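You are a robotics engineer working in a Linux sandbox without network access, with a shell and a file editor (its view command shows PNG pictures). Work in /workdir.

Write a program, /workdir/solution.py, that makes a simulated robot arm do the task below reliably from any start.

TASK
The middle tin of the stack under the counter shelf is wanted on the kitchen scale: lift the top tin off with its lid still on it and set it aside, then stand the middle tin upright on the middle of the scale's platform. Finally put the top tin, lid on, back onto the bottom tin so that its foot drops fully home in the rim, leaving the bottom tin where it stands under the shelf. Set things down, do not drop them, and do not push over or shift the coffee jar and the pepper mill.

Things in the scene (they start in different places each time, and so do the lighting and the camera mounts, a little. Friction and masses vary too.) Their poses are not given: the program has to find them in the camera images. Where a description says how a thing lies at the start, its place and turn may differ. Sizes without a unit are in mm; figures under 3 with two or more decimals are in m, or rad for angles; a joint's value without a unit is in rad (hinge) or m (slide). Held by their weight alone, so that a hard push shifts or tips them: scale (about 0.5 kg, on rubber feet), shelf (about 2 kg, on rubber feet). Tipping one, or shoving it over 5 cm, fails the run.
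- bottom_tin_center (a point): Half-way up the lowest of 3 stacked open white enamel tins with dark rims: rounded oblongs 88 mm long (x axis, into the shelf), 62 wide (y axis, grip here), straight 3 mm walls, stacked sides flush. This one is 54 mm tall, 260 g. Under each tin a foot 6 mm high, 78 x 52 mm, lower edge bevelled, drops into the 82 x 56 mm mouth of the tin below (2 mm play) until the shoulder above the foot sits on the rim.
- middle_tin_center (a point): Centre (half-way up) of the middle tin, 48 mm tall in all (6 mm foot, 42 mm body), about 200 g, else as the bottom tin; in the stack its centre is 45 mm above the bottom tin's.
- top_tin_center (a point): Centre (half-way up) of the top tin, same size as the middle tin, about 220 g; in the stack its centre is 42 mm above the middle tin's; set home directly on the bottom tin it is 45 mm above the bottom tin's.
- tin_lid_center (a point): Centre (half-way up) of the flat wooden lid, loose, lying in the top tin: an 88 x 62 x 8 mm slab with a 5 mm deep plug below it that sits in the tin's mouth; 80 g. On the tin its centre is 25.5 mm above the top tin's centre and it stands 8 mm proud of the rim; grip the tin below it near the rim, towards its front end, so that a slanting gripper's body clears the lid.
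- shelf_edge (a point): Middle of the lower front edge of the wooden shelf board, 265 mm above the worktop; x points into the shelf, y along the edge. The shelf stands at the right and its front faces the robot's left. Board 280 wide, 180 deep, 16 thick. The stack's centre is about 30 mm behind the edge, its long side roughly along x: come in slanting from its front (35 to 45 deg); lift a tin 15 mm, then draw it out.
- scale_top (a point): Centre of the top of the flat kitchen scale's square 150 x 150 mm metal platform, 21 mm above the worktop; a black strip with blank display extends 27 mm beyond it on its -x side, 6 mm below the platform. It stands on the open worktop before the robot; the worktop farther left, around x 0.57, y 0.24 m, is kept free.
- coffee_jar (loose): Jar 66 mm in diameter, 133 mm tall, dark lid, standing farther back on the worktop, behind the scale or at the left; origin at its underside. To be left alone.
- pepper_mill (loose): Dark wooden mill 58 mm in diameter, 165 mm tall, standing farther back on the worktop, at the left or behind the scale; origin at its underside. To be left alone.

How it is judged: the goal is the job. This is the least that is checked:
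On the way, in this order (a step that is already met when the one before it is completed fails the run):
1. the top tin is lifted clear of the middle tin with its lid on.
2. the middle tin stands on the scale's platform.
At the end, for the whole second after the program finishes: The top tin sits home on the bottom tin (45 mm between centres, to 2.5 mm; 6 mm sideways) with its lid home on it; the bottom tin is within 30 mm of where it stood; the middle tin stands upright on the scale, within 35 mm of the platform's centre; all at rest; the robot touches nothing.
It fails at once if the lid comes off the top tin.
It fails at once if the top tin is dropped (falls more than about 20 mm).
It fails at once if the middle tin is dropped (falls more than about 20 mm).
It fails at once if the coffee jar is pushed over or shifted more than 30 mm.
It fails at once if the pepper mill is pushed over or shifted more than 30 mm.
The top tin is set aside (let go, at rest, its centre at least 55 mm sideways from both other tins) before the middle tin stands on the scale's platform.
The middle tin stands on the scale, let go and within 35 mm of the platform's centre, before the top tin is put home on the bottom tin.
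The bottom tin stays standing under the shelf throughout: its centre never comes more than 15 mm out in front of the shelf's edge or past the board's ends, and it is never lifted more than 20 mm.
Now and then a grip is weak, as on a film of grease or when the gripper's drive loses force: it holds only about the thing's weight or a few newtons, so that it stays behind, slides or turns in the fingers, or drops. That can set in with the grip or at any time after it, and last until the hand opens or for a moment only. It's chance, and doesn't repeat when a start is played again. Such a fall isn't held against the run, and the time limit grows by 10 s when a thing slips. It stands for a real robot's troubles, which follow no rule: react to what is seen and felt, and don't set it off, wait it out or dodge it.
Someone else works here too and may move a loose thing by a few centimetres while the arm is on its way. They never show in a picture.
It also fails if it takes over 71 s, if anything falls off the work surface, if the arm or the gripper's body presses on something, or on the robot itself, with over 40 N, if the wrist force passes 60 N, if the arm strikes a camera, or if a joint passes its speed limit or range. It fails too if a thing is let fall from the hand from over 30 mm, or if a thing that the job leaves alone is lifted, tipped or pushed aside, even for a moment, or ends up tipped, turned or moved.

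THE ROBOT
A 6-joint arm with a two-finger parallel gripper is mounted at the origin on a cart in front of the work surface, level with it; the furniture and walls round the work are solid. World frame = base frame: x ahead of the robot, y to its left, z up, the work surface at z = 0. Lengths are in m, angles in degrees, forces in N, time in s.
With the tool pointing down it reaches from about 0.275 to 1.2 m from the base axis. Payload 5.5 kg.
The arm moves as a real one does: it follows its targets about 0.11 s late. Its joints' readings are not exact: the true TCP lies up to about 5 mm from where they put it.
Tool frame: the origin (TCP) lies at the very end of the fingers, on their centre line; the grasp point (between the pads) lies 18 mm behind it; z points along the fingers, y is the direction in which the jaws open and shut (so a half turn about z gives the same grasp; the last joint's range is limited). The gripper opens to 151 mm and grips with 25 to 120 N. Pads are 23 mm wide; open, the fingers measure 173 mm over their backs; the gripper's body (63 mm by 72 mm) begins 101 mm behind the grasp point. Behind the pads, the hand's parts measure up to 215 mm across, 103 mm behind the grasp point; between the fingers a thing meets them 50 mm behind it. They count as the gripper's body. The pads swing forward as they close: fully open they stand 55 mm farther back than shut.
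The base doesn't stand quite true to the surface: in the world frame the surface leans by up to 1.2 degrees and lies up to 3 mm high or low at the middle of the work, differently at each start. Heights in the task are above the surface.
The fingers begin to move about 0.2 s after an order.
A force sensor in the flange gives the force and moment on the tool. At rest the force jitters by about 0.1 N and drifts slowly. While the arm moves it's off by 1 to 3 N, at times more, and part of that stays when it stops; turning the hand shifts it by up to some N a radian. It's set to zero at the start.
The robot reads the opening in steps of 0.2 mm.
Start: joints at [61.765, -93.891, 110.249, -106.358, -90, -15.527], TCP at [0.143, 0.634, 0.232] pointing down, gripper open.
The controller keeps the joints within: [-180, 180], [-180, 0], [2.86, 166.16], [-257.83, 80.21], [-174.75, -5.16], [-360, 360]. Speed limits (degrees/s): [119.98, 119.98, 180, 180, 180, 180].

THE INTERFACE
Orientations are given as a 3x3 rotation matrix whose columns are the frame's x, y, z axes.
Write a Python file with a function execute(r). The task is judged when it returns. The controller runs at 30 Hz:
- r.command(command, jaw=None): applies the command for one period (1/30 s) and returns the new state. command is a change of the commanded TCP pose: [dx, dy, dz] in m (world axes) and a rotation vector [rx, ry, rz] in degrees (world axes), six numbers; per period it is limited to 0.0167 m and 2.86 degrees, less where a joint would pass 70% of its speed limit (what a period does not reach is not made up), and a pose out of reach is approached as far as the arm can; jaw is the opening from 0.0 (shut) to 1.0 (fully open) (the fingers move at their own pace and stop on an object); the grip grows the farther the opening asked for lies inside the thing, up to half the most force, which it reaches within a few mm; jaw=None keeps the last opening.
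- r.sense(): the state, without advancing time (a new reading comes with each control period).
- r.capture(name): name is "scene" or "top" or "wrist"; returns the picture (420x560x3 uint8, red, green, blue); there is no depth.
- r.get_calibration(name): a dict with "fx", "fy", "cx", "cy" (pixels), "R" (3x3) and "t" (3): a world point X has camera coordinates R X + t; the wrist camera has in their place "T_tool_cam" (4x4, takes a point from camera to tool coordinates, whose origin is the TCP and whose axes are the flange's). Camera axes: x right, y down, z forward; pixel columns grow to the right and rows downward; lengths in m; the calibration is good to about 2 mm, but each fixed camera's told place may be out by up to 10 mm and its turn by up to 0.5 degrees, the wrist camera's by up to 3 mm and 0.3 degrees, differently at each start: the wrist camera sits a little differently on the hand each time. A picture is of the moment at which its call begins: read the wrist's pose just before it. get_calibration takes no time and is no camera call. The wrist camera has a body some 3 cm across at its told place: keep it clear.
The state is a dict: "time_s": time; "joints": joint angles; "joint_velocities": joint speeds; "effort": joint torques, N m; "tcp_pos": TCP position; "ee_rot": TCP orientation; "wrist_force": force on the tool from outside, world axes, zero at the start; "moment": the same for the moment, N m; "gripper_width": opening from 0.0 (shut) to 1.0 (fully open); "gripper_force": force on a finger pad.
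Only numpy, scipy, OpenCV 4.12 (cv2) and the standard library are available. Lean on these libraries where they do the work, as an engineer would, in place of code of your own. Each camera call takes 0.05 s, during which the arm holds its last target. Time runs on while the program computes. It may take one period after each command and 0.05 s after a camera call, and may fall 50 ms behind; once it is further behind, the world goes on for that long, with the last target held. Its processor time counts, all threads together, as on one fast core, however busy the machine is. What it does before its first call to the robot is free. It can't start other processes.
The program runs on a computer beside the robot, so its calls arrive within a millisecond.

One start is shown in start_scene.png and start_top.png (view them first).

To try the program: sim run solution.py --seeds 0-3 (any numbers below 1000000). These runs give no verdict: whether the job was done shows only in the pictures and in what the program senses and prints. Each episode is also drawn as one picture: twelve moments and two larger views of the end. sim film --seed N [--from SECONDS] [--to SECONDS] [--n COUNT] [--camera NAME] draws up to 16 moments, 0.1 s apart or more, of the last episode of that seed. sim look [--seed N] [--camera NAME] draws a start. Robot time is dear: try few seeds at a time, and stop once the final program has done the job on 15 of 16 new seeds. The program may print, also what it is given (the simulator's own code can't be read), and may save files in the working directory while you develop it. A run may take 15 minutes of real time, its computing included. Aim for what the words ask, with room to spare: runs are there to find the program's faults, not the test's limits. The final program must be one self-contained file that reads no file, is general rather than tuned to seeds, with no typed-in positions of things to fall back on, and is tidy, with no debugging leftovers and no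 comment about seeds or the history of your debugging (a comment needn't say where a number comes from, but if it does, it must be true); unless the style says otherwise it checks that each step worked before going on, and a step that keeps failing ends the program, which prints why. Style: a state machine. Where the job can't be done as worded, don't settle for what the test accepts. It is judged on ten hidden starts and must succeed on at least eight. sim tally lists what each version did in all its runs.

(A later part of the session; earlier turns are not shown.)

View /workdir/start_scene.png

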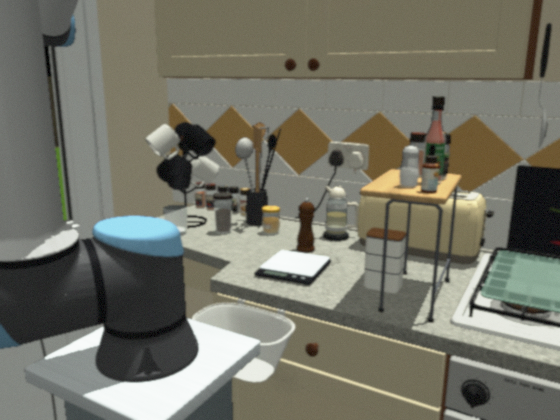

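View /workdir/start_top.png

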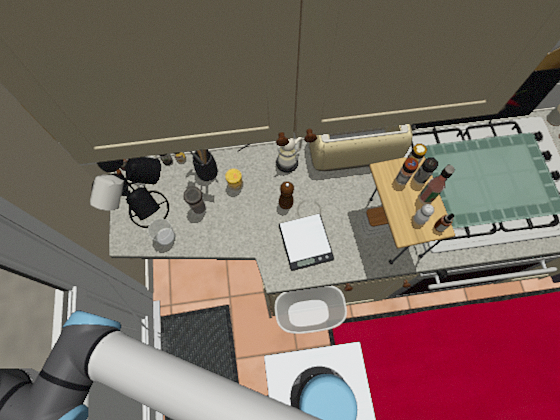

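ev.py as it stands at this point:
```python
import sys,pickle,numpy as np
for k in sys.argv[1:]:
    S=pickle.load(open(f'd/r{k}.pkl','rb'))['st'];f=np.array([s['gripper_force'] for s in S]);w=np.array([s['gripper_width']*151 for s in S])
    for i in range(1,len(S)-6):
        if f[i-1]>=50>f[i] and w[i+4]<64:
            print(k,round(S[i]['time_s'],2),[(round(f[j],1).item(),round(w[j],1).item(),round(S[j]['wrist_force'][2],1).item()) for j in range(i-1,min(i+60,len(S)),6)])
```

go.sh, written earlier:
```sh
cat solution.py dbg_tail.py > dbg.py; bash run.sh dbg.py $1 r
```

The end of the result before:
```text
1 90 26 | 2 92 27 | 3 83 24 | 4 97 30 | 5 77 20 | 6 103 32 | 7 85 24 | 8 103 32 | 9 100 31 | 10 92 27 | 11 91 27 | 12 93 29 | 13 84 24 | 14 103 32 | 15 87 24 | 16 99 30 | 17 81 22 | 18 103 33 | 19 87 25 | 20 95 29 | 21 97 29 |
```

```bash
cd /workdir; sim run solution.py --seeds 100-115 | tee final.log; sim tally | tail -4
```

```text
seed 100: stopped at 35.93 s: the arm or the gripper's body pressed on something with over 40 N (gripper body on tumbler_c11) (35.93 s)
  peaks (forces smoothed over 0.04 s; joint_speed as a share of its limit): {'wrist_N': 11.16, 'joint_speed': 0.33}
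seed 101: ran (49.0 s)
  peaks (forces smoothed over 0.04 s; joint_speed as a share of its limit): {'wrist_N': 5.84, 'joint_speed': 0.25}
  printed:
    Done: the middle tin is on the scale and the top tin is home on the bottom tin.
seed 102: ran (47.67 s)
  peaks (forces smoothed over 0.04 s; joint_speed as a share of its limit): {'wrist_N': 6.91, 'joint_speed': 0.28}; upsets: ['scale was moved 26 mm at 2.9 s']
  printed:
    Done: the middle tin is on the scale and the top tin is home on the bottom tin.
seed 103: ran (47.53 s)
  peaks (forces smoothed over 0.04 s; joint_speed as a share of its limit): {'wrist_N': 6.94, 'joint_speed': 0.33}; upsets: ['scale was moved 18 mm at 2.9 s']
  printed:
    Done: the middle tin is on the scale and the top tin is home on the bottom tin.
seed 104: ran (51.53 s)
  peaks (forces smoothed over 0.04 s; joint_speed as a share of its limit): {'wrist_N': 5.99, 'joint_speed': 0.32}
  printed:
    39.0 s, lift: the top tin slips in the fingers; trying again
    Done: the middle tin is on the scale and the top tin is home on the bottom tin.
seed 105: ran (53.53 s)
  peaks (forces smoothed over 0.04 s; joint_speed as a share of its limit): {'wrist_N': 7.14, 'joint_speed': 0.32}; upsets: ['scale was moved 29 mm at 4.1 s']
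  printed:
    11.9 s, lift: the top tin slips in the fingers; trying again
    Done: the middle tin is on the scale and the top tin is home on the bottom tin.
seed 106: ran (72.5 s, 0.9 s of it while the program computed)
  peaks (forces smoothed over 0.04 s; joint_speed as a share of its limit): {'wrist_N': 7.72, 'joint_speed': 0.3}
  printed:
    25.4 s, lift: the middle tin slips in the fingers; trying again
    48.5 s, seat: the top tin's foot did not drop into the rim; trying again
    52.1 s, check_home: the top tin is not home on the bottom tin; trying again
    64.4 s, check_home: the top tin is not seen on the bottom tin; trying again
    65.6 s, search: the top tin is not seen standing anywhere near; trying again
    66.9 s, search: the top tin is not seen standing anywhere near; trying again
    68.7 s, approach: the top tin is not where it was; trying again
    70.0 s, search: the top tin is not seen standing anywhere near; trying again
    Stopped in search: the top tin is not seen standing anywhere near
seed 107: ran (49.17 s)
  peaks (forces smoothed over 0.04 s; joint_speed as a share of its limit): {'wrist_N': 5.85, 'joint_speed': 0.34}
  printed:
    Done: the middle tin is on the scale and the top tin is home on the bottom tin.
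seed 108: ran (50.67 s)
  peaks (forces smoothed over 0.04 s; joint_speed as a share of its limit): {'wrist_N': 7.06, 'joint_speed': 0.35}; upsets: ['scale was moved 27 mm at 2.8 s']
  printed:
    25.0 s, lift: the middle tin slips in the fingers; trying again
    Done: the middle tin is on the scale and the top tin is home on the bottom tin.
seed 109: ran (49.3 s)
  peaks (forces smoothed over 0.04 s; joint_speed as a share of its limit): {'wrist_N': 7.41, 'joint_speed': 0.37}
  printed:
    Done: the middle tin is on the scale and the top tin is home on the bottom tin.
seed 110: ran (52.12 s)
  peaks (forces smoothed over 0.04 s; joint_speed as a share of its limit): {'wrist_N': 8.2, 'joint_speed': 0.34}
  printed:
    46.8 s, seat: the top tin's foot did not drop into the rim; trying again
    Done: the middle tin is on the scale and the top tin is home on the bottom tin.
seed 111: ran (48.0 s)
  peaks (forces smoothed over 0.04 s; joint_speed as a share of its limit): {'wrist_N': 5.32, 'joint_speed': 0.29}
  printed:
    Done: the middle tin is on the scale and the top tin is home on the bottom tin.
seed 112: ran (48.17 s)
  peaks (forces smoothed over 0.04 s; joint_speed as a share of its limit): {'wrist_N': 5.57, 'joint_speed': 0.3}
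  printed:
    Done: the middle tin is on the scale and the top tin is home on the bottom tin.
seed 113: ran (68.8 s)
  peaks (forces smoothed over 0.04 s; joint_speed as a share of its limit): {'wrist_N': 7.55, 'joint_speed': 0.38}
  printed:
    12.1 s, set_aside: the grip on the top tin went slack; trying again
    56.3 s, seat: the top tin's foot did not drop into the rim; trying again
    58.6 s, seat: the top tin's foot did not drop into the rim; trying again
    Done: the middle tin is on the scale and the top tin is home on the bottom tin.
seed 114: ran (53.78 s)
  peaks (forces smoothed over 0.04 s; joint_speed as a share of its limit): {'wrist_N': 7.56, 'joint_speed': 0.27}
  printed:
    9.9 s, lift: the top tin slips in the fingers; trying again
    41.3 s, lift: the top tin slips in the fingers; trying again
    Done: the middle tin is on the scale and the top tin is home on the bottom tin.
seed 115: ran (47.9 s)
  peaks (forces smoothed over 0.04 s; joint_speed as a share of its limit): {'wrist_N': 7.29, 'joint_speed': 0.27}
  printed:
    Done: the middle tin is on the scale and the top tin is home on the bottom tin.
seed 100 drawn, picture: /workdir/pics/film_55_100.png
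seed 101 drawn, picture: /workdir/pics/film_55_101.png
seed 102 drawn, picture: /workdir/pics/film_55_102.png
seed 103 drawn, picture: /workdir/pics/film_55_103.png
seed 104 drawn, picture: /workdir/pics/film_55_104.png
seed 105 drawn, picture: /workdir/pics/film_55_105.png
seed 106 drawn, picture: /workdir/pics/film_55_106.png
seed 107 drawn, picture: /workdir/pics/film_55_107.png
seed 108 drawn, picture: /workdir/pics/film_55_108.png
seed 109 drawn, picture: /workdir/pics/film_55_109.png
seed 110 drawn, picture: /workdir/pics/film_55_110.png
seed 111 drawn, picture: /workdir/pics/film_55_111.png
seed 112 drawn, picture: /workdir/pics/film_55_112.png
seed 113 drawn, picture: /workdir/pics/film_55_113.png
seed 114 drawn, picture: /workdir/pics/film_55_114.png
seed 115 drawn, picture: /workdir/pics/film_55_115.png
16 run
version 10, dbgi.py: 1 runs, on seeds 16; peak wrist force 7 N, highest fall 35 mm, largest shift of a thing to be left alone 0 mm
version 11, dbgi.py: 1 runs, on seeds 9; peak wrist force 10 N, highest fall 38 mm, largest shift of a thing to be left alone 0 mm
version 12, dbg.py: 6 runs, on seeds 9,17-21; peak wrist force 7 N, highest fall 0 mm, largest shift of a thing to be left alone 0 mm
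version 13, solution.py as it stands: 16 runs, on seeds 100-115; peak wrist force 11 N, highest fall 1 mm, largest shift of a thing to be left alone 51 mm
```

View /workdir/pics/film_55_100.png

View /workdir/pics/film_55_106.png

```bash
cd /workdir; sim film --seed 106 --camera wrist --from 45.5 --to 65 --n 16; cp "$(ls -t pics/* | head -1)" m2.png; sim film --seed 100 --camera top --from 32 --to 35.9 --n 4; cp "$(ls -t pics/* | head -1)" m3.png; sim tally
```

View /workdir/m2.png

View /workdir/m3.png

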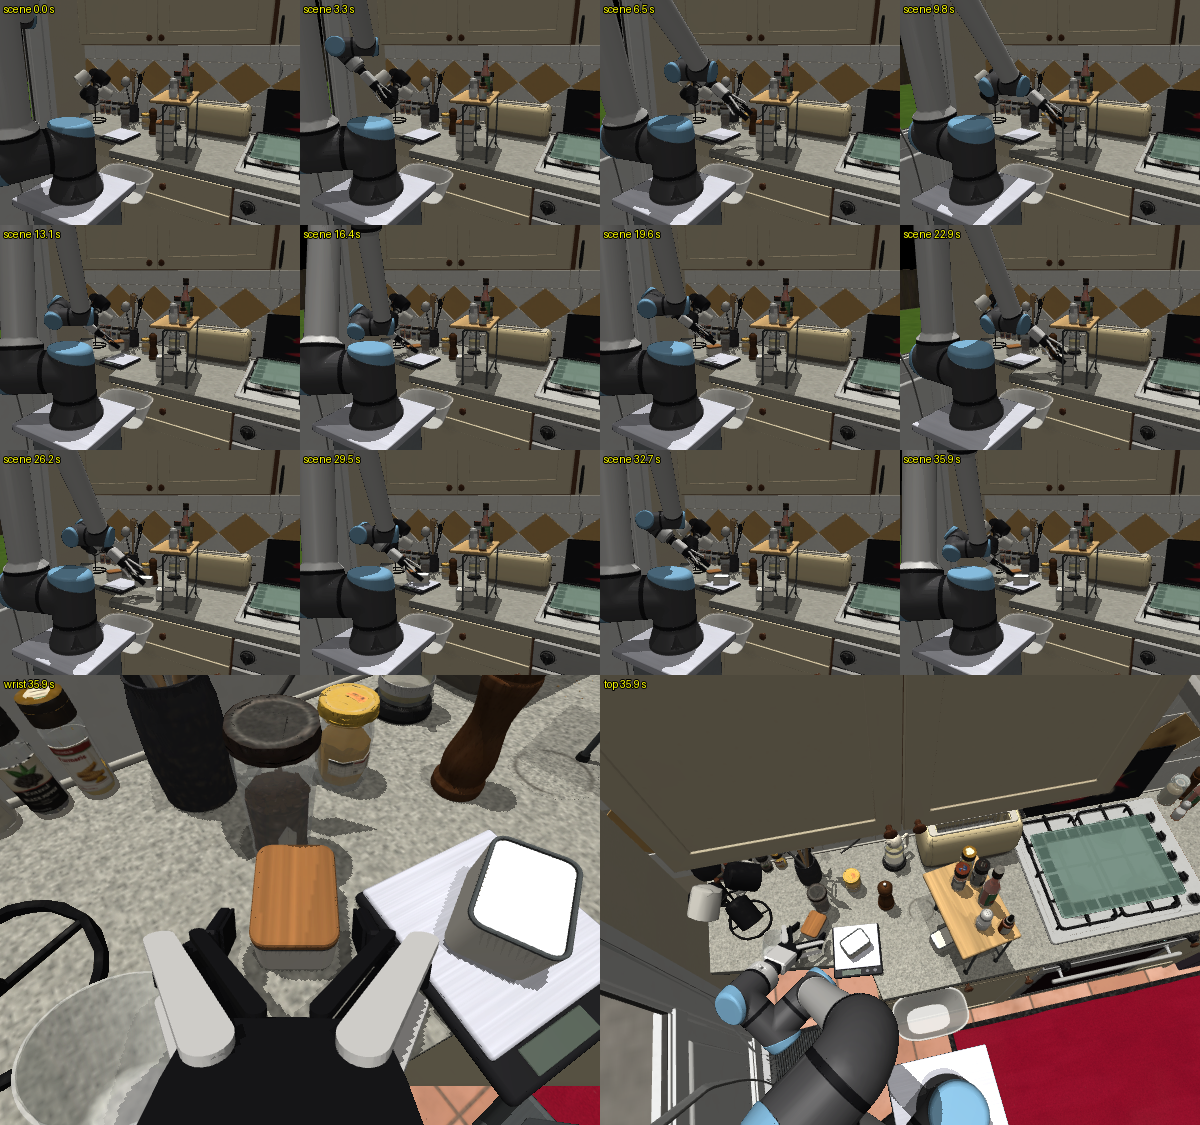

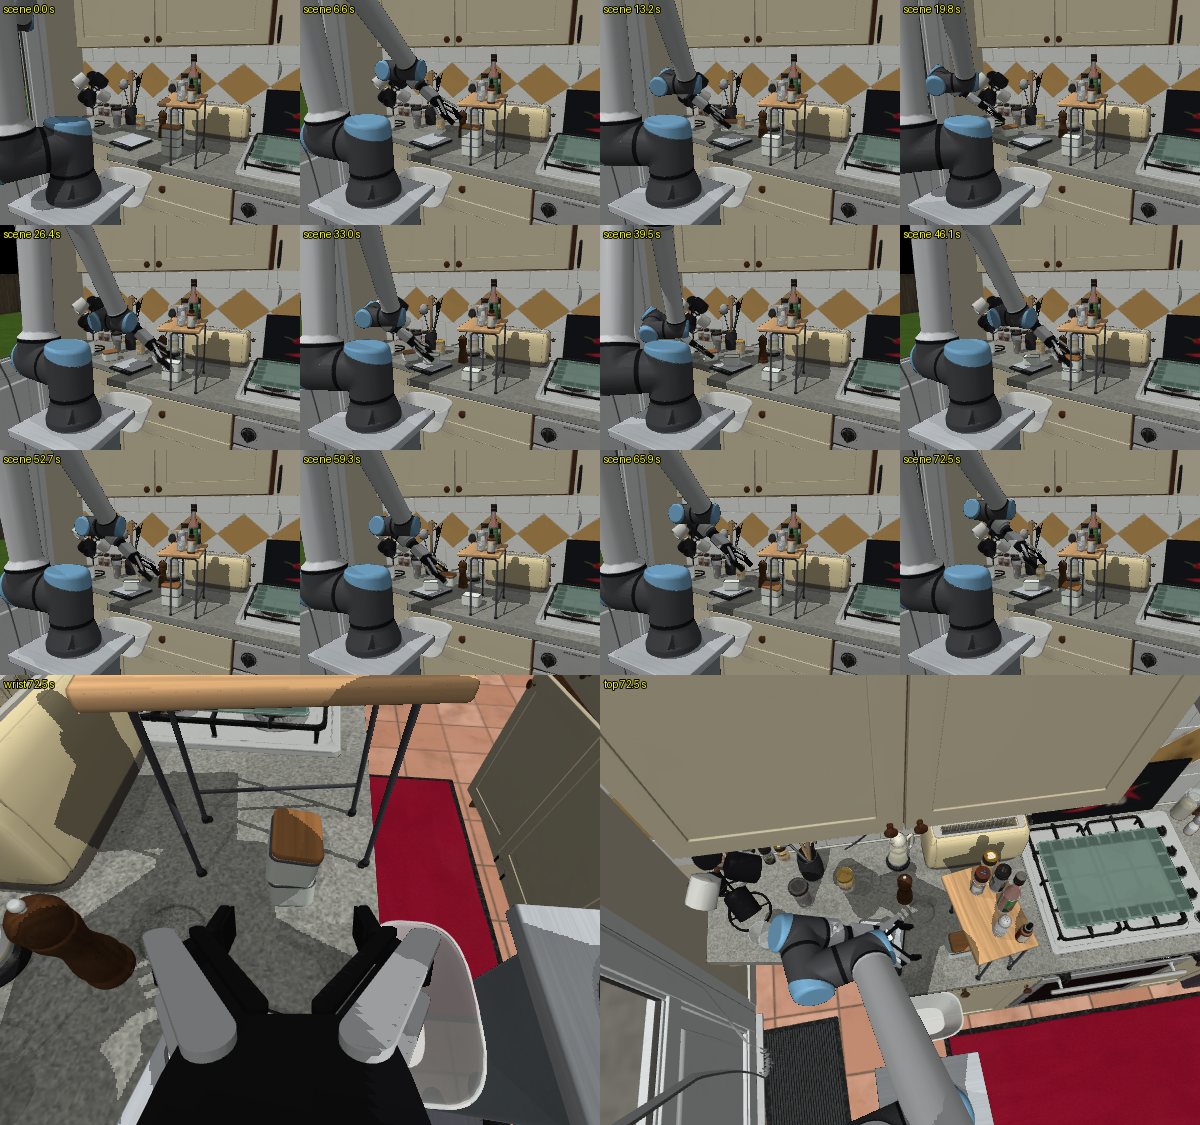

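```text
picture: /workdir/pics/part_1_106.png
picture: /workdir/pics/part_2_100.png
versions 1-1: 2 runs
version 2, p0.py: 10 runs, on seeds 2-11; peak wrist force 0 N, highest fall 0 mm, largest shift of a thing to be left alone 0 mm
version 3, p1.py: 2 runs, on seeds 1-2; peak wrist force 2 N, highest fall 0 mm, largest shift of a thing to be left alone 0 mm
version 4, dbg.py: 1 runs, on seeds 1; peak wrist force 34 N, highest fall 0 mm, largest shift of a thing to be left alone 0 mm
version 5, dbg.py: 2 runs, on seeds 1-2; peak wrist force 7 N, highest fall 0 mm, largest shift of a thing to be left alone 0 mm
version 6, dbg.py: 6 runs, on seeds 3-8; peak wrist force 8 N, highest fall 1 mm, largest shift of a thing to be left alone 0 mm
version 7, dbg.py: 6 runs, on seeds 9-14; peak wrist force 8 N, highest fall 0 mm, largest shift of a thing to be left alone 1 mm
version 8, dbgi.py: 1 runs, on seeds 15; peak wrist force 7 N, highest fall 0 mm, largest shift of a thing to be left alone 0 mm
version 9, dbgi.py: 1 runs, on seeds 3; peak wrist force 15 N, highest fall 0 mm, largest shift of a thing to be left alone 1 mm
version 10, dbgi.py: 1 runs, on seeds 16; peak wrist force 7 N, highest fall 35 mm, largest shift of a thing to be left alone 0 mm
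version 11, dbgi.py: 1 runs, on seeds 9; peak wrist force 10 N, highest fall 38 mm, largest shift of a thing to be left alone 0 mm
version 12, dbg.py: 6 runs, on seeds 9,17-21; peak wrist force 7 N, highest fall 0 mm, largest shift of a thing to be left alone 0 mm
version 13, solution.py as it stands: 16 runs, on seeds 100-115; peak wrist force 11 N, highest fall 1 mm, largest shift of a thing to be left alone 51 mm
```

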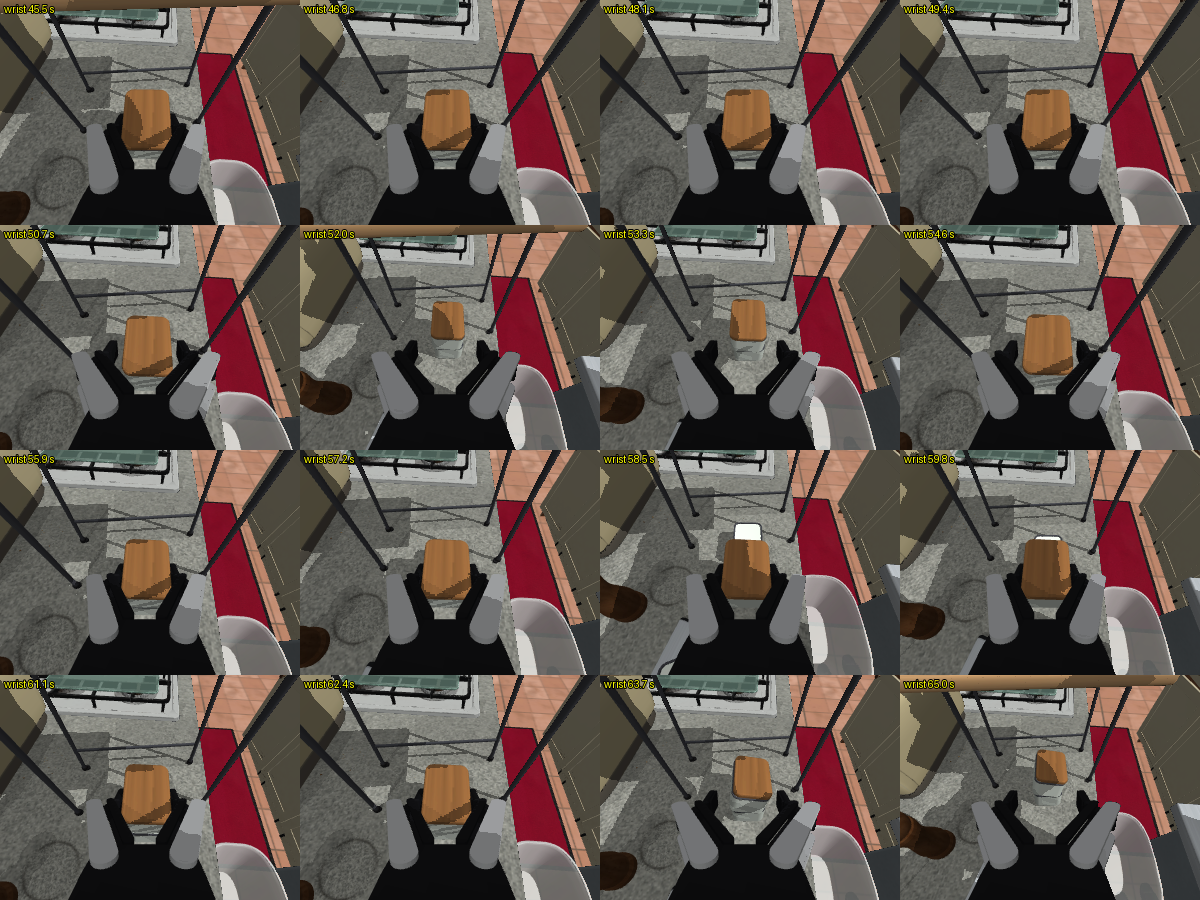

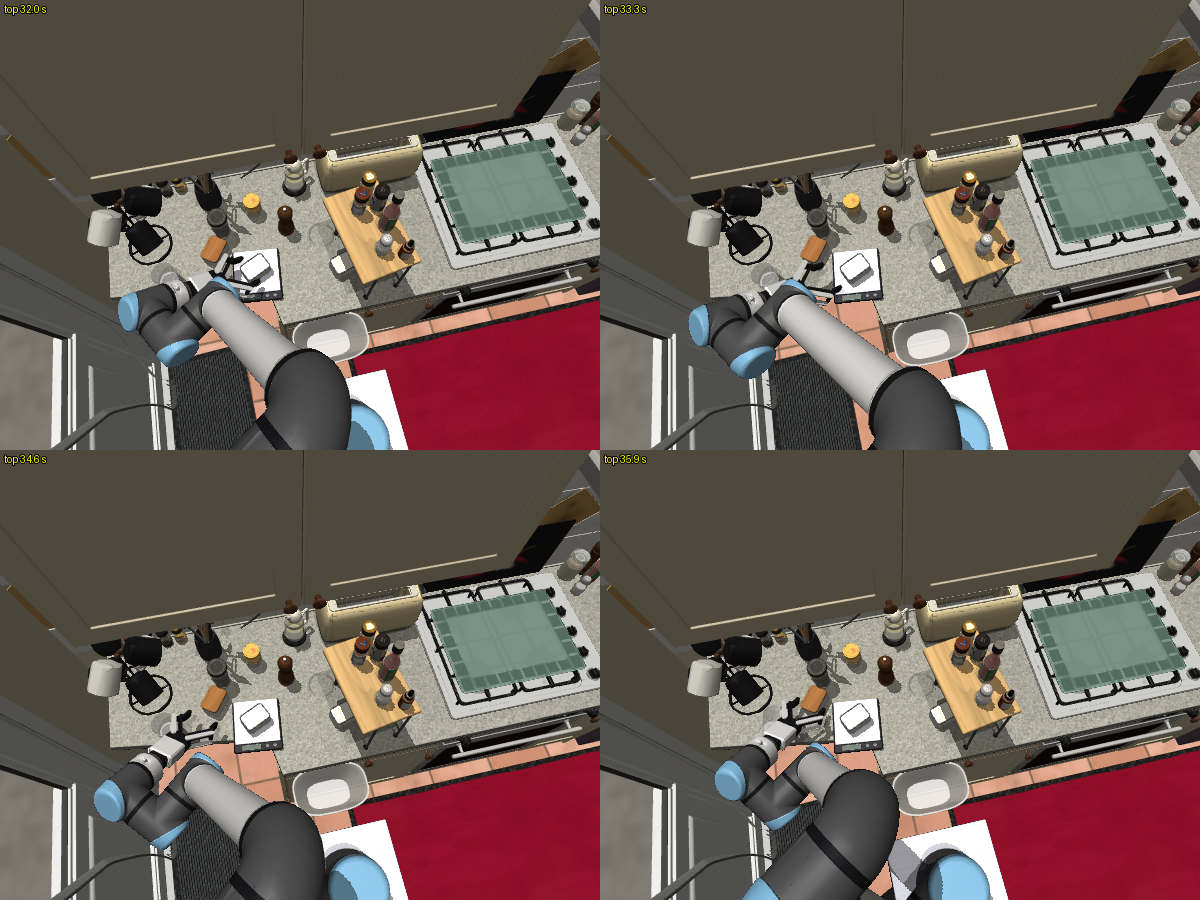

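```bash
cd /workdir; cat >> dbg_tail.py <<'E'
_fo=front_offset
def front_offset(v,p):
    o=_fo(v,p); print('fo',round(o*1e3,1)); return o
E
for k in 106 110 113; do bash go.sh $k-$k | grep -v drawn; done; python3 ev.py 106 110 113; for k in 113 110 106; do python3 show.py $k 7 54 | grep find_tin | cut -c1-125|sed 's/find_tin//'; echo; done; python3 show.py 106 38 54 >/dev/null
```

View /workdir/m.png

```text
seed 106: ran (69.62 s, 0.92 s of it while the program computed)
  peaks (forces smoothed over 0.04 s; joint_speed as a share of its limit): {'wrist_N': 7.86, 'joint_speed': 0.3}
  printed:
    H 1.0
    H -0.3
    fo 0.4
    fo 0.2
    H 4.6
    45.5 s, seat: the top tin's foot did not drop into the rim; trying again
    fo 0.4
    fo 0.2
    H 4.6
    49.2 s, check_home: the top tin is not home on the bottom tin; trying again
    fo 0.2
    fo 0.6
    H 4.9
    61.5 s, check_home: the top tin is not seen on the bottom tin; trying again
    62.7 s, search: the top tin is not seen standing anywhere near; trying again
    63.9 s, search: the top tin is not seen standing anywhere near; trying again
    65.7 s, approach: the top tin is not where it was; trying again
    66.9 s, search: the top tin is not seen standing anywhere near; trying again
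    Stopped in search: the top tin is not seen standing anywhere near
    mount 0.0043
1 run
seed 110: ran (55.14 s, 0.06 s of it while the program computed)
  peaks (forces smoothed over 0.04 s; joint_speed as a share of its limit): {'wrist_N': 7.51, 'joint_speed': 0.34}
  printed:
    10.3 s, lift: the top tin slips in the fingers; trying again
    H 0.4
    H -1.9
    fo -0.6
    fo -2.8
    H 2.6
    49.7 s, seat: the top tin's foot did not drop into the rim; trying again
    fo -0.6
    fo -2.8
    H 0.4
    END dz -0.0 xy [ 0.6 -0.5] scale [-0.5 -0.2 46.1]
    Done: the middle tin is on the scale and the top tin is home on the bottom tin.
    mount 0.0044
1 run
seed 113: ran (49.8 s)
  peaks (forces smoothed over 0.04 s; joint_speed as a share of its limit): {'wrist_N': 7.31, 'joint_speed': 0.38}
  printed:
    H -0.2
    H 0.4
    fo 0.2
    fo 0.0
    H 0.4
    END dz 0.8 xy [0.1 0. ] scale [-0.5  0.6 48.4]
    Done: the middle tin is on the scale and the top tin is home on the bottom tin.
    mount 0.0038
1 run
110 8.75 [(64.0, 61.1, -0.2), (15.6, 61.7, -3.6), (15.5, 61.7, -3.6), (15.5, 61.7, -3.5), (15.5, 61.7, -3.6), (15.6, 61.7, -3.3), (15.5, 61.7, -3.4), (0.0, 76.1, -2.3), (0.0, 86.1, -2.5), (0.0, 86.1, -2.5), (0.0, 86.1, -2.8)]
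7 7.9  True 0.96 [ 506.1 -333.6  141.4] [-93.6   0.5  -0.2] rel [ 4.8 -0.1 11.7] [-2.7 -2.   1.9] 0 86.1
9 8.6  True 0.94 [ 506.4 -333.6  142. ] [-93.6   0.8  -0.1] rel [ 4.7  0.  12. ] [-2.9 -1.9  4.2] 64 61.1
10 9.3  True 0.94 [ 506.1 -333.4  144.2] [-93.7   0.8  -0.1] rel [ 4.8  0.1 11.8] [-2.6 -2.2 -1.9] 64 61.1
11 10.2  True 0.92 [ 506.2 -333.5  156. ] [-93.6   0.6  -0.1] rel [ 4.9  0.1 11.6] [-2.7 -2.6 -2. ] 64 61.1
13 11.7  True 0.94 [ 512.6 -228.1  157.3] [-93.6   0.6   0. ] rel [ 4.5  0.1 13. ] [-2.8 -2.8 -1.9] 64 61.1
14 14.4  True 0.91 [589.6 240.1  90.9] [-35.   0.   0.] rel [ 5.1  0.1 11.6] [-2.8 -3.9 -1.5] 64 61.1
15 17.2  True 0.88 [590. 240.  55.] [-35.1  -0.2  -0.1] rel [ 5.1  0.1 11.5] [-2.2 -3.9  1.5] 64 61.1
16 19.2  True 1.00 [590.9 239.3  53.6] [-34.9  -0.5   0.2] rel [ 91.4   0.  -49.9] [-2.5 -3.6  1.4] 0 86.1
18 22.3  False 1.00 [ 506.2 -331.8  100.3] [-93.5   0.2  -0.1] rel [ 83.4  -0.  -38.1] [-2.9 -2.3  1.5] 0 86.1
19 23.7  False 0.94 [ 506.  -332.4   99.4] [-93.5   0.3  -0.2] rel [ 0.6 -0.1 10.2] [-2.7 -2.3  1.5] 0 86.1
20 24.4  False 0.93 [ 506.2 -332.9   99.4] [-93.6   0.2  -0.3] rel [1.  0.  9.8] [-2.9 -2.1  4.2] 64 60.9
21 25.1  False 0.93 [ 506.  -332.6  101.9] [-93.6   0.2  -0.3] rel [1.  0.  9.8] [-2.8 -2.6 -0.6] 64 60.9
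22 26.0  False 0.93 [ 506.  -332.7  113.8] [-93.6   0.2  -0.2] rel [1.  0.  9.7] [-3.  -2.3 -0.6] 64 60.9
23 27.5  False 0.93 [ 512.8 -223.5  114. ] [-93.6   0.1  -0.2] rel [1.  0.  9.8] [-3.2 -2.8 -0.8] 64 60.9
24 29.4  False 0.93 [470.8  34.6  99.4] [-65.    0.2  -0.2] rel [1.1 0.  9.7] [-2.8 -3.  -0.4] 64 60.9
26 30.4  False 0.92 [486.4   0.7  89.3] [-65.    0.2  -0.3] rel [1.1 0.  9.6] [-3.3 -2.8 -0.6] 64 60.9
27 32.2  False 0.91 [486.7   0.6  74.9] [-65.    0.4  -0.2] rel [1.2 0.  9.6] [-2.4 -3.1  2.2] 64 60.9
28 34.2  False 1.00 [486.5   1.6  75. ] [-64.9   0.2   0.1] rel [ 85.2   0.3 -50.2] [-3.  -3.1  1.2] 0 86.1
30 36.1  True 1.00 [590.8 239.4  53.9] [-34.8  -0.4   0.3] rel [ 91.8  -0.  -40. ] [-2.9 -3.7  2. ] 0 86.1
32 37.5  True 0.96 [589.5 240.1  54.6] [-35.1  -0.1   0.1] rel [ 5.3 -0.1 10.7] [-2.6 -3.2  1.5] 0 86.1
34 38.2  True 0.90 [589.8 240.4  55. ] [-35.1   0.    0.1] rel [ 5.3  0.1 10.8] [-3.3 -3.1  4.9] 64 61.1
35 39.0  True 0.89 [589.4 240.4  57.4] [-35.1   0.    0. ] rel [ 5.2  0.2 10.8] [-3.1 -3.7 -1.9] 64 61.1
36 39.8  True 0.92 [589.5 240.4  69.3] [-35.1  -0.    0.1] rel [ 5.3  0.2 10.7] [-2.8 -3.4 -1.9] 64 61.1
37 42.6  True 0.89 [ 513.2 -202.2  139.8] [-93.6   0.3   0.2] rel [ 5.   0.2 11.5] [-2.8 -2.2 -1.7] 64 61.1
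38 42.6  False 1.00 [ 506.2 -332.5   57.4] [-93.5   0.3   0. ] rel [135.5   0.6 -70.9] [-2.8 -2.2 -1.7] 64 61.1
39 44.4  True 0.90 [ 505.9 -332.2  114.2] [-93.5   0.    0. ] rel [ 5.2  0.1 10.9] [-2.8 -2.4 -1.9] 64 61.1
40 44.4  True 0.91 [ 506.  -332.2  114.2] [-93.5   0.    0.1] rel [ 5.2  0.2 11. ] [-2.8 -2.4 -1.9] 64 61.1
41 46.5  True 0.91 [ 506.1 -332.1  100.1] [-93.4   0.    0.1] rel [ 5.1  0.1 11.1] [-3.2 -3.3  1.6] 64 61.1
42 48.5  True 1.00 [ 506.3 -332.5   99.5] [-93.   -0.1  -0.2] rel [ 90.5   0.2 -49.5] [-2.8 -2.7  1.4] 0 86.1

7 8.0  True 1.00 [ 507.5 -170.9  136.7] [-63.9  -1.1   0.8] rel [ 4.8 -0.6 10.7] [-9.7  4.  -2.2] 0 86.1
9 8.6  True 1.00 [ 508.2 -170.6  138. ] [-64.   -0.1   0.5] rel [ 4.7  0.1 11.7] [-10.4   4.    0.7] 64 61.1
10 10.3  True 1.00 [ 508.  -170.8  136.8] [-63.7  -1.    0.8] rel [ 5.  -0.1  8. ] [-9.5  3.7 -2.5] 0 86.1
12 11.6  True 1.00 [ 508.3 -170.6  137.9] [-63.8  -0.2   0.6] rel [ 5.5  0.1 11.9] [-10.1   3.8   0.7] 64 61.1
13 12.3  True 1.00 [ 508.  -170.3  140.2] [-63.9  -0.    0.5] rel [ 5.5  0.2 11.9] [-9.5  3.5 -6. ] 64 61.1
14 13.2  True 1.00 [ 508.  -170.4  152.1] [-63.8  -0.1   0.5] rel [ 5.6  0.2 11.8] [-9.4  3.7 -6.3] 64 61.1
16 14.7  True 1.00 [461.7 -76.7 152.5] [-63.9   0.4   0.4] rel [ 5.3  0.1 12.2] [-9.4  3.7 -6.2] 64 61.1
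17 17.3  True 1.00 [669.3 300.2  88.6] [-34.9   0.    0.7] rel [ 5.6  0.1 12. ] [-8.6  0.7 -6.2] 64 61.1
18 20.0  True 1.00 [669.5 300.2  53.4] [-35.1  -0.2  -0.2] rel [ 5.6  0.  11.8] [-8.2  0.7 -2.5] 64 61.1
19 22.0  True 1.00 [669.8 300.5  52.8] [-35.3  -0.8   0.2] rel [ 90.7   0.4 -48.9] [-8.9  1.1 -2.5] 0 86.1
21 24.7  False 1.00 [ 508.1 -170.3   95.2] [-64.   -0.5   0.7] rel [ 84.3   0.2 -38.6] [-9.6  4.  -2.2] 0 86.1
22 26.2  False 0.99 [ 507.8 -170.3   94.3] [-64.   -0.5   0.8] rel [-0.2 -0.3 10.1] [-10.    4.   -2.1] 0 86.1
23 26.8  False 1.00 [ 508.3 -170.7   94.4] [-64.   -0.4   0.6] rel [ 0.2 -0.3  9.9] [-10.6   4.3   1.5] 64 60.9
24 27.6  False 1.00 [ 508.  -170.4   97. ] [-64.   -0.3   0.5] rel [ 0.1 -0.2  9.9] [-9.8  4.  -4. ] 64 60.9
25 28.4  False 1.00 [ 508.  -170.4  109. ] [-64.1  -0.2   0.4] rel [ 0.1 -0.2 10. ] [-9.2  3.8 -4.3] 64 60.9
26 29.9  False 0.99 [459.8 -71.4 108.9] [-64.2  -0.3   0.4] rel [ 0.2 -0.2  9.9] [-9.6  3.9 -4.1] 64 60.9
27 32.0  False 1.00 [516.  219.6  96.6] [-64.9  -0.4   0.5] rel [ 0.2 -0.2  9.7] [-9.7  4.  -4.3] 64 60.9
29 33.0  False 0.98 [532.6 184.9  86.7] [-65.   -0.3   0.4] rel [ 0.1 -0.2  9.9] [-9.8  4.2 -3.8] 64 60.9
30 35.1  False 0.99 [532.8 184.9  69.9] [-65.   -0.4   0.6] rel [ 0.2 -0.3  9.7] [-8.9  4.2 -1.6] 64 60.9
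31 37.0  False 1.00 [532.8 185.2  68.9] [-64.9  -0.7   0.8] rel [ 85.   -0.  -51.1] [-9.4  3.8 -2.7] 0 86.1
33 38.8  True 1.00 [669.6 300.5  52.9] [-35.4  -0.9   0.2] rel [ 90.5  -0.1 -37.8] [-9.3  1.5 -1.7] 0 86.1
35 40.3  True 1.00 [668.9 300.3  52.3] [-35.1  -1.4  -0.2] rel [ 4.5 -0.6 11.6] [-9.3  1.4 -1.8] 0 86.1
37 40.9  True 1.00 [669.7 300.8  53.4] [-35.2  -0.4  -0.2] rel [ 4.6  0.1 12.3] [-9.8  1.1  1. ] 64 61.1
38 41.7  True 1.00 [669.3 300.7  55.4] [-35.2  -0.4  -0.3] rel [ 4.7  0.1 12.1] [-8.8  1.2 -6.2] 64 61.1
39 42.5  True 1.00 [669.3 300.8  67.4] [-35.3  -0.3   0.1] rel [ 4.7  0.2 12.1] [-9.2  1.1 -6.5] 64 61.1
40 45.2  True 1.00 [450.1 -52.5 135.6] [-63.9  -0.    0.3] rel [ 4.4  0.2 12.5] [-9.6  4.  -6.1] 64 61.1
41 45.2  False 1.00 [ 509.8 -171.    52.3] [-63.6  -0.6   1.1] rel [137.1   1.8 -70.8] [-9.6  4.  -6.1] 64 61.1
42 47.0  True 1.00 [ 509.  -170.1  110.6] [-63.4  -0.2   0.5] rel [ 4.5  0.2 12.5] [-9.8  4.1 -6.2] 64 61.1
43 47.0  True 1.00 [ 509.1 -170.2  110.4] [-63.4  -0.3   0.5] rel [ 4.6  0.2 12.3] [-9.8  4.1 -6.2] 64 61.1
44 48.9  True 1.00 [ 510.  -171.6   98.8] [-63.7  -0.5   0.6] rel [ 4.4  0.2 12.6] [-10.3   4.6  -1.5] 64 61.1
45 49.7  True 1.00 [ 509.1 -170.   110.6] [-63.6  -0.2   0.5] rel [ 4.5  0.2 12.5] [-9.3  4.  -6.2] 64 61.1
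46 49.7  True 1.00 [ 509.  -170.   110.6] [-63.5  -0.2   0.6] rel [ 4.5  0.2 12.4] [-9.3  4.  -6.2] 64 61.1
47 51.8  True 1.00 [ 509.7 -170.8   96.4] [-63.7  -0.3   0.5] rel [ 4.5  0.2 12.4] [-10.    3.5  -1.6] 64 61.1
48 53.7  True 1.00 [ 510.4 -171.5   95.1] [-63.4  -0.9   0.8] rel [ 90.4   0.5 -48.9] [-9.4  3.7 -2.5] 0 86.1

7 7.7  True 1.00 [ 475.3 -170.3  136.1] [-86.3  -0.4   0.6] rel [ 4.3 -1.3 12.5] [ 1.7 -5.3  2.5] 0 86.1
9 8.9  True 0.98 [ 475.5 -170.6  136.3] [-86.5  -0.    0.4] rel [ 6.1 -0.1 11. ] [ 1.  -5.5  5.8] 64 61.1
10 9.7  True 0.98 [ 475.2 -170.5  138.4] [-86.4  -0.2   0.3] rel [ 6.2 -0.1 10.7] [ 1.8 -5.6 -0.1] 64 61.1
11 10.5  True 0.97 [ 475.2 -170.4  150.5] [-86.4   0.    0.2] rel [ 6.1 -0.  10.8] [ 1.7 -5.7 -0.3] 64 61.1
13 12.0  True 0.98 [468.7 -66.5 150.5] [-86.3   0.3   0.6] rel [ 6.1  0.1 10.7] [ 1.5 -5.7 -0.4] 64 61.1
14 14.3  True 0.98 [589.6 279.8  88.4] [-34.8   0.1   1.1] rel [ 6.  -0.1 11.3] [ 2.  -4.2 -0.5] 64 61.1
15 17.0  True 0.98 [589.9 280.1  53.6] [-35.1  -0.2   0.9] rel [ 6.1 -0.1 11.2] [ 2.9 -4.   2.6] 64 61.1
16 19.0  True 0.99 [589.5 281.4  53.5] [-35.4  -0.7   1. ] rel [ 90.1   0.8 -48.8] [ 2.4 -4.2  2.8] 0 86.1
18 21.6  False 1.00 [ 477.2 -169.6   93. ] [-86.   -0.    0.8] rel [ 84.3   1.8 -40. ] [ 1.4 -5.1  2.8] 0 86.1
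19 23.1  False 1.00 [ 476.1 -169.5   93. ] [-86.    0.2   0.4] rel [-0.1 -1.2 11. ] [ 1.5 -5.6  2.5] 0 86.1
20 23.7  False 0.94 [ 477.5 -170.1   93.4] [-85.8   0.3   0.3] rel [ 0.4 -0.1 11. ] [ 0.9 -5.6  6. ] 64 60.9
21 24.5  False 0.96 [ 477.1 -169.8   95.8] [-85.8   0.4   0.7] rel [ 0.4 -0.1 11.1] [ 1.7 -5.7 -0.6] 64 60.9
22 25.3  False 0.95 [ 477.2 -169.9  107.7] [-86.    0.3   0.4] rel [ 0.4 -0.1 10.9] [ 1.6 -5.5 -0.3] 64 60.9
23 26.9  False 0.97 [469.3 -60.1 107.7] [-85.7   0.2   0.8] rel [ 0.5 -0.1 10.9] [ 1.6 -5.8 -0.3] 64 60.9
24 28.5  False 0.96 [517.1 127.   95.3] [-65.3   0.1   0.5] rel [ 0.5 -0.1 10.7] [ 2.2 -5.4 -0.4] 64 60.9
26 29.5  False 0.97 [532.9  91.5  85.7] [-64.9   0.5   0.7] rel [ 0.3 -0.3 11.1] [ 1.9 -4.7 -0.2] 64 60.9
27 31.4  False 0.97 [533.3  91.6  70.7] [-65.    0.3   0.7] rel [ 0.3 -0.2 11.2] [ 2.5 -5.3  2.9] 64 60.9
28 33.4  False 1.00 [533.7  92.9  70.6] [-65.2   0.2   0.9] rel [ 84.4   0.7 -48.9] [ 1.8 -5.2  2.5] 0 86.1
30 35.2  True 1.00 [589.4 281.4  53.5] [-35.4  -0.8   1. ] rel [ 90.5  -0.3 -37.5] [ 2.4 -3.8  2.9] 0 86.1
32 36.6  True 1.00 [588.7 280.8  53.1] [-35.2  -1.    1.3] rel [ 4.5 -1.1 12.1] [ 2.2 -3.8  2.8] 0 86.1
34 37.3  True 0.97 [590.  281.3  53.2] [-35.2  -0.8   1.1] rel [ 5.1 -0.1 11.9] [ 1.2 -3.9  6.4] 64 61.1
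35 38.0  True 0.99 [589.7 281.2  55.4] [-35.3  -0.9   1.5] rel [ 5.2 -0.  11.8] [ 2.2 -3.8 -0.4] 64 61.1
36 38.9  True 0.97 [589.7 281.2  67.6] [-35.3  -0.7   1.1] rel [ 5.2 -0.1 11.9] [ 2.2 -3.6 -0.1] 64 61.1
37 41.3  True 0.98 [467.2 -39.6 132.8] [-86.2  -0.1   0.7] rel [ 5.  -0.  11.9] [ 1.8 -5.  -0.1] 64 61.1
38 41.3  False 1.00 [ 478.7 -169.2   51. ] [-86.4   0.2   0.6] rel [135.1   2.8 -69.8] [ 1.8 -5.  -0.1] 64 61.1
39 43.1  True 0.99 [ 478.4 -169.5  107.1] [-86.5  -0.9   0.5] rel [ 5.4 -0.1 11.3] [ 1.4 -5.1  0.2] 64 61.1
40 43.1  True 0.98 [ 478.5 -169.5  107.2] [-86.5  -0.8   0.5] rel [ 5.4 -0.1 11.4] [ 1.4 -5.1  0.2] 64 61.1
41 44.7  True 0.97 [ 478.8 -169.3   97. ] [-86.5  -1.    0.4] rel [ 5.4 -0.1 11.3] [ 0.9 -5.1  3.7] 64 61.1
42 45.5  True 0.98 [ 478.5 -169.4  107.3] [-86.3  -0.8   0.5] rel [ 5.3 -0.1 11.4] [ 1.3 -5.2 -0.3] 64 61.1
43 45.5  True 0.98 [ 478.5 -169.4  107.2] [-86.4  -0.9   0.5] rel [ 5.3 -0.1 11.3] [ 1.3 -5.2 -0.3] 64 61.1
44 47.2  True 0.98 [ 478.8 -168.4   96.9] [-86.5  -1.    0.4] rel [ 5.4 -0.  11.2] [ 0.7 -4.8  3.7] 64 61.1
45 49.2  True 1.00 [ 478.7 -167.9   95.1] [-86.8  -0.    2.1] rel [ 90.   -0.1 -50.6] [ 1.5 -5.9  2.7] 0 86.1
47 49.9  True 1.00 [ 478.6 -167.8   95.4] [-86.6  -0.1   2.3] rel [ 90.9  -0.4 -38.7] [ 1.8 -5.6  3.2] 0 86.1
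49 51.4  True 0.98 [ 477.5 -167.3   95.5] [-86.8   0.1   2.3] rel [ 5.4 -1.5 11.1] [ 1.7 -5.3  3.1] 0 86.1
51 52.0  True 0.98 [ 479.5 -168.3   95.1] [-86.9   0.1   2. ] rel [ 6.4  0.2 10.3] [-0.8 -4.   9.6] 62 61.5
52 52.8  True 0.96 [ 479.1 -168.    97.3] [-86.8   0.2   3.1] rel [ 6.4  0.2 10.2] [ 1.8 -5.5 -0.5] 64 61.5
53 53.6  True 0.95 [ 479.1 -168.   109.4] [-86.9   0.2   2.1] rel [ 6.3  0.2 10.3] [ 1.5 -5.3 -0.5] 64 61.5
```

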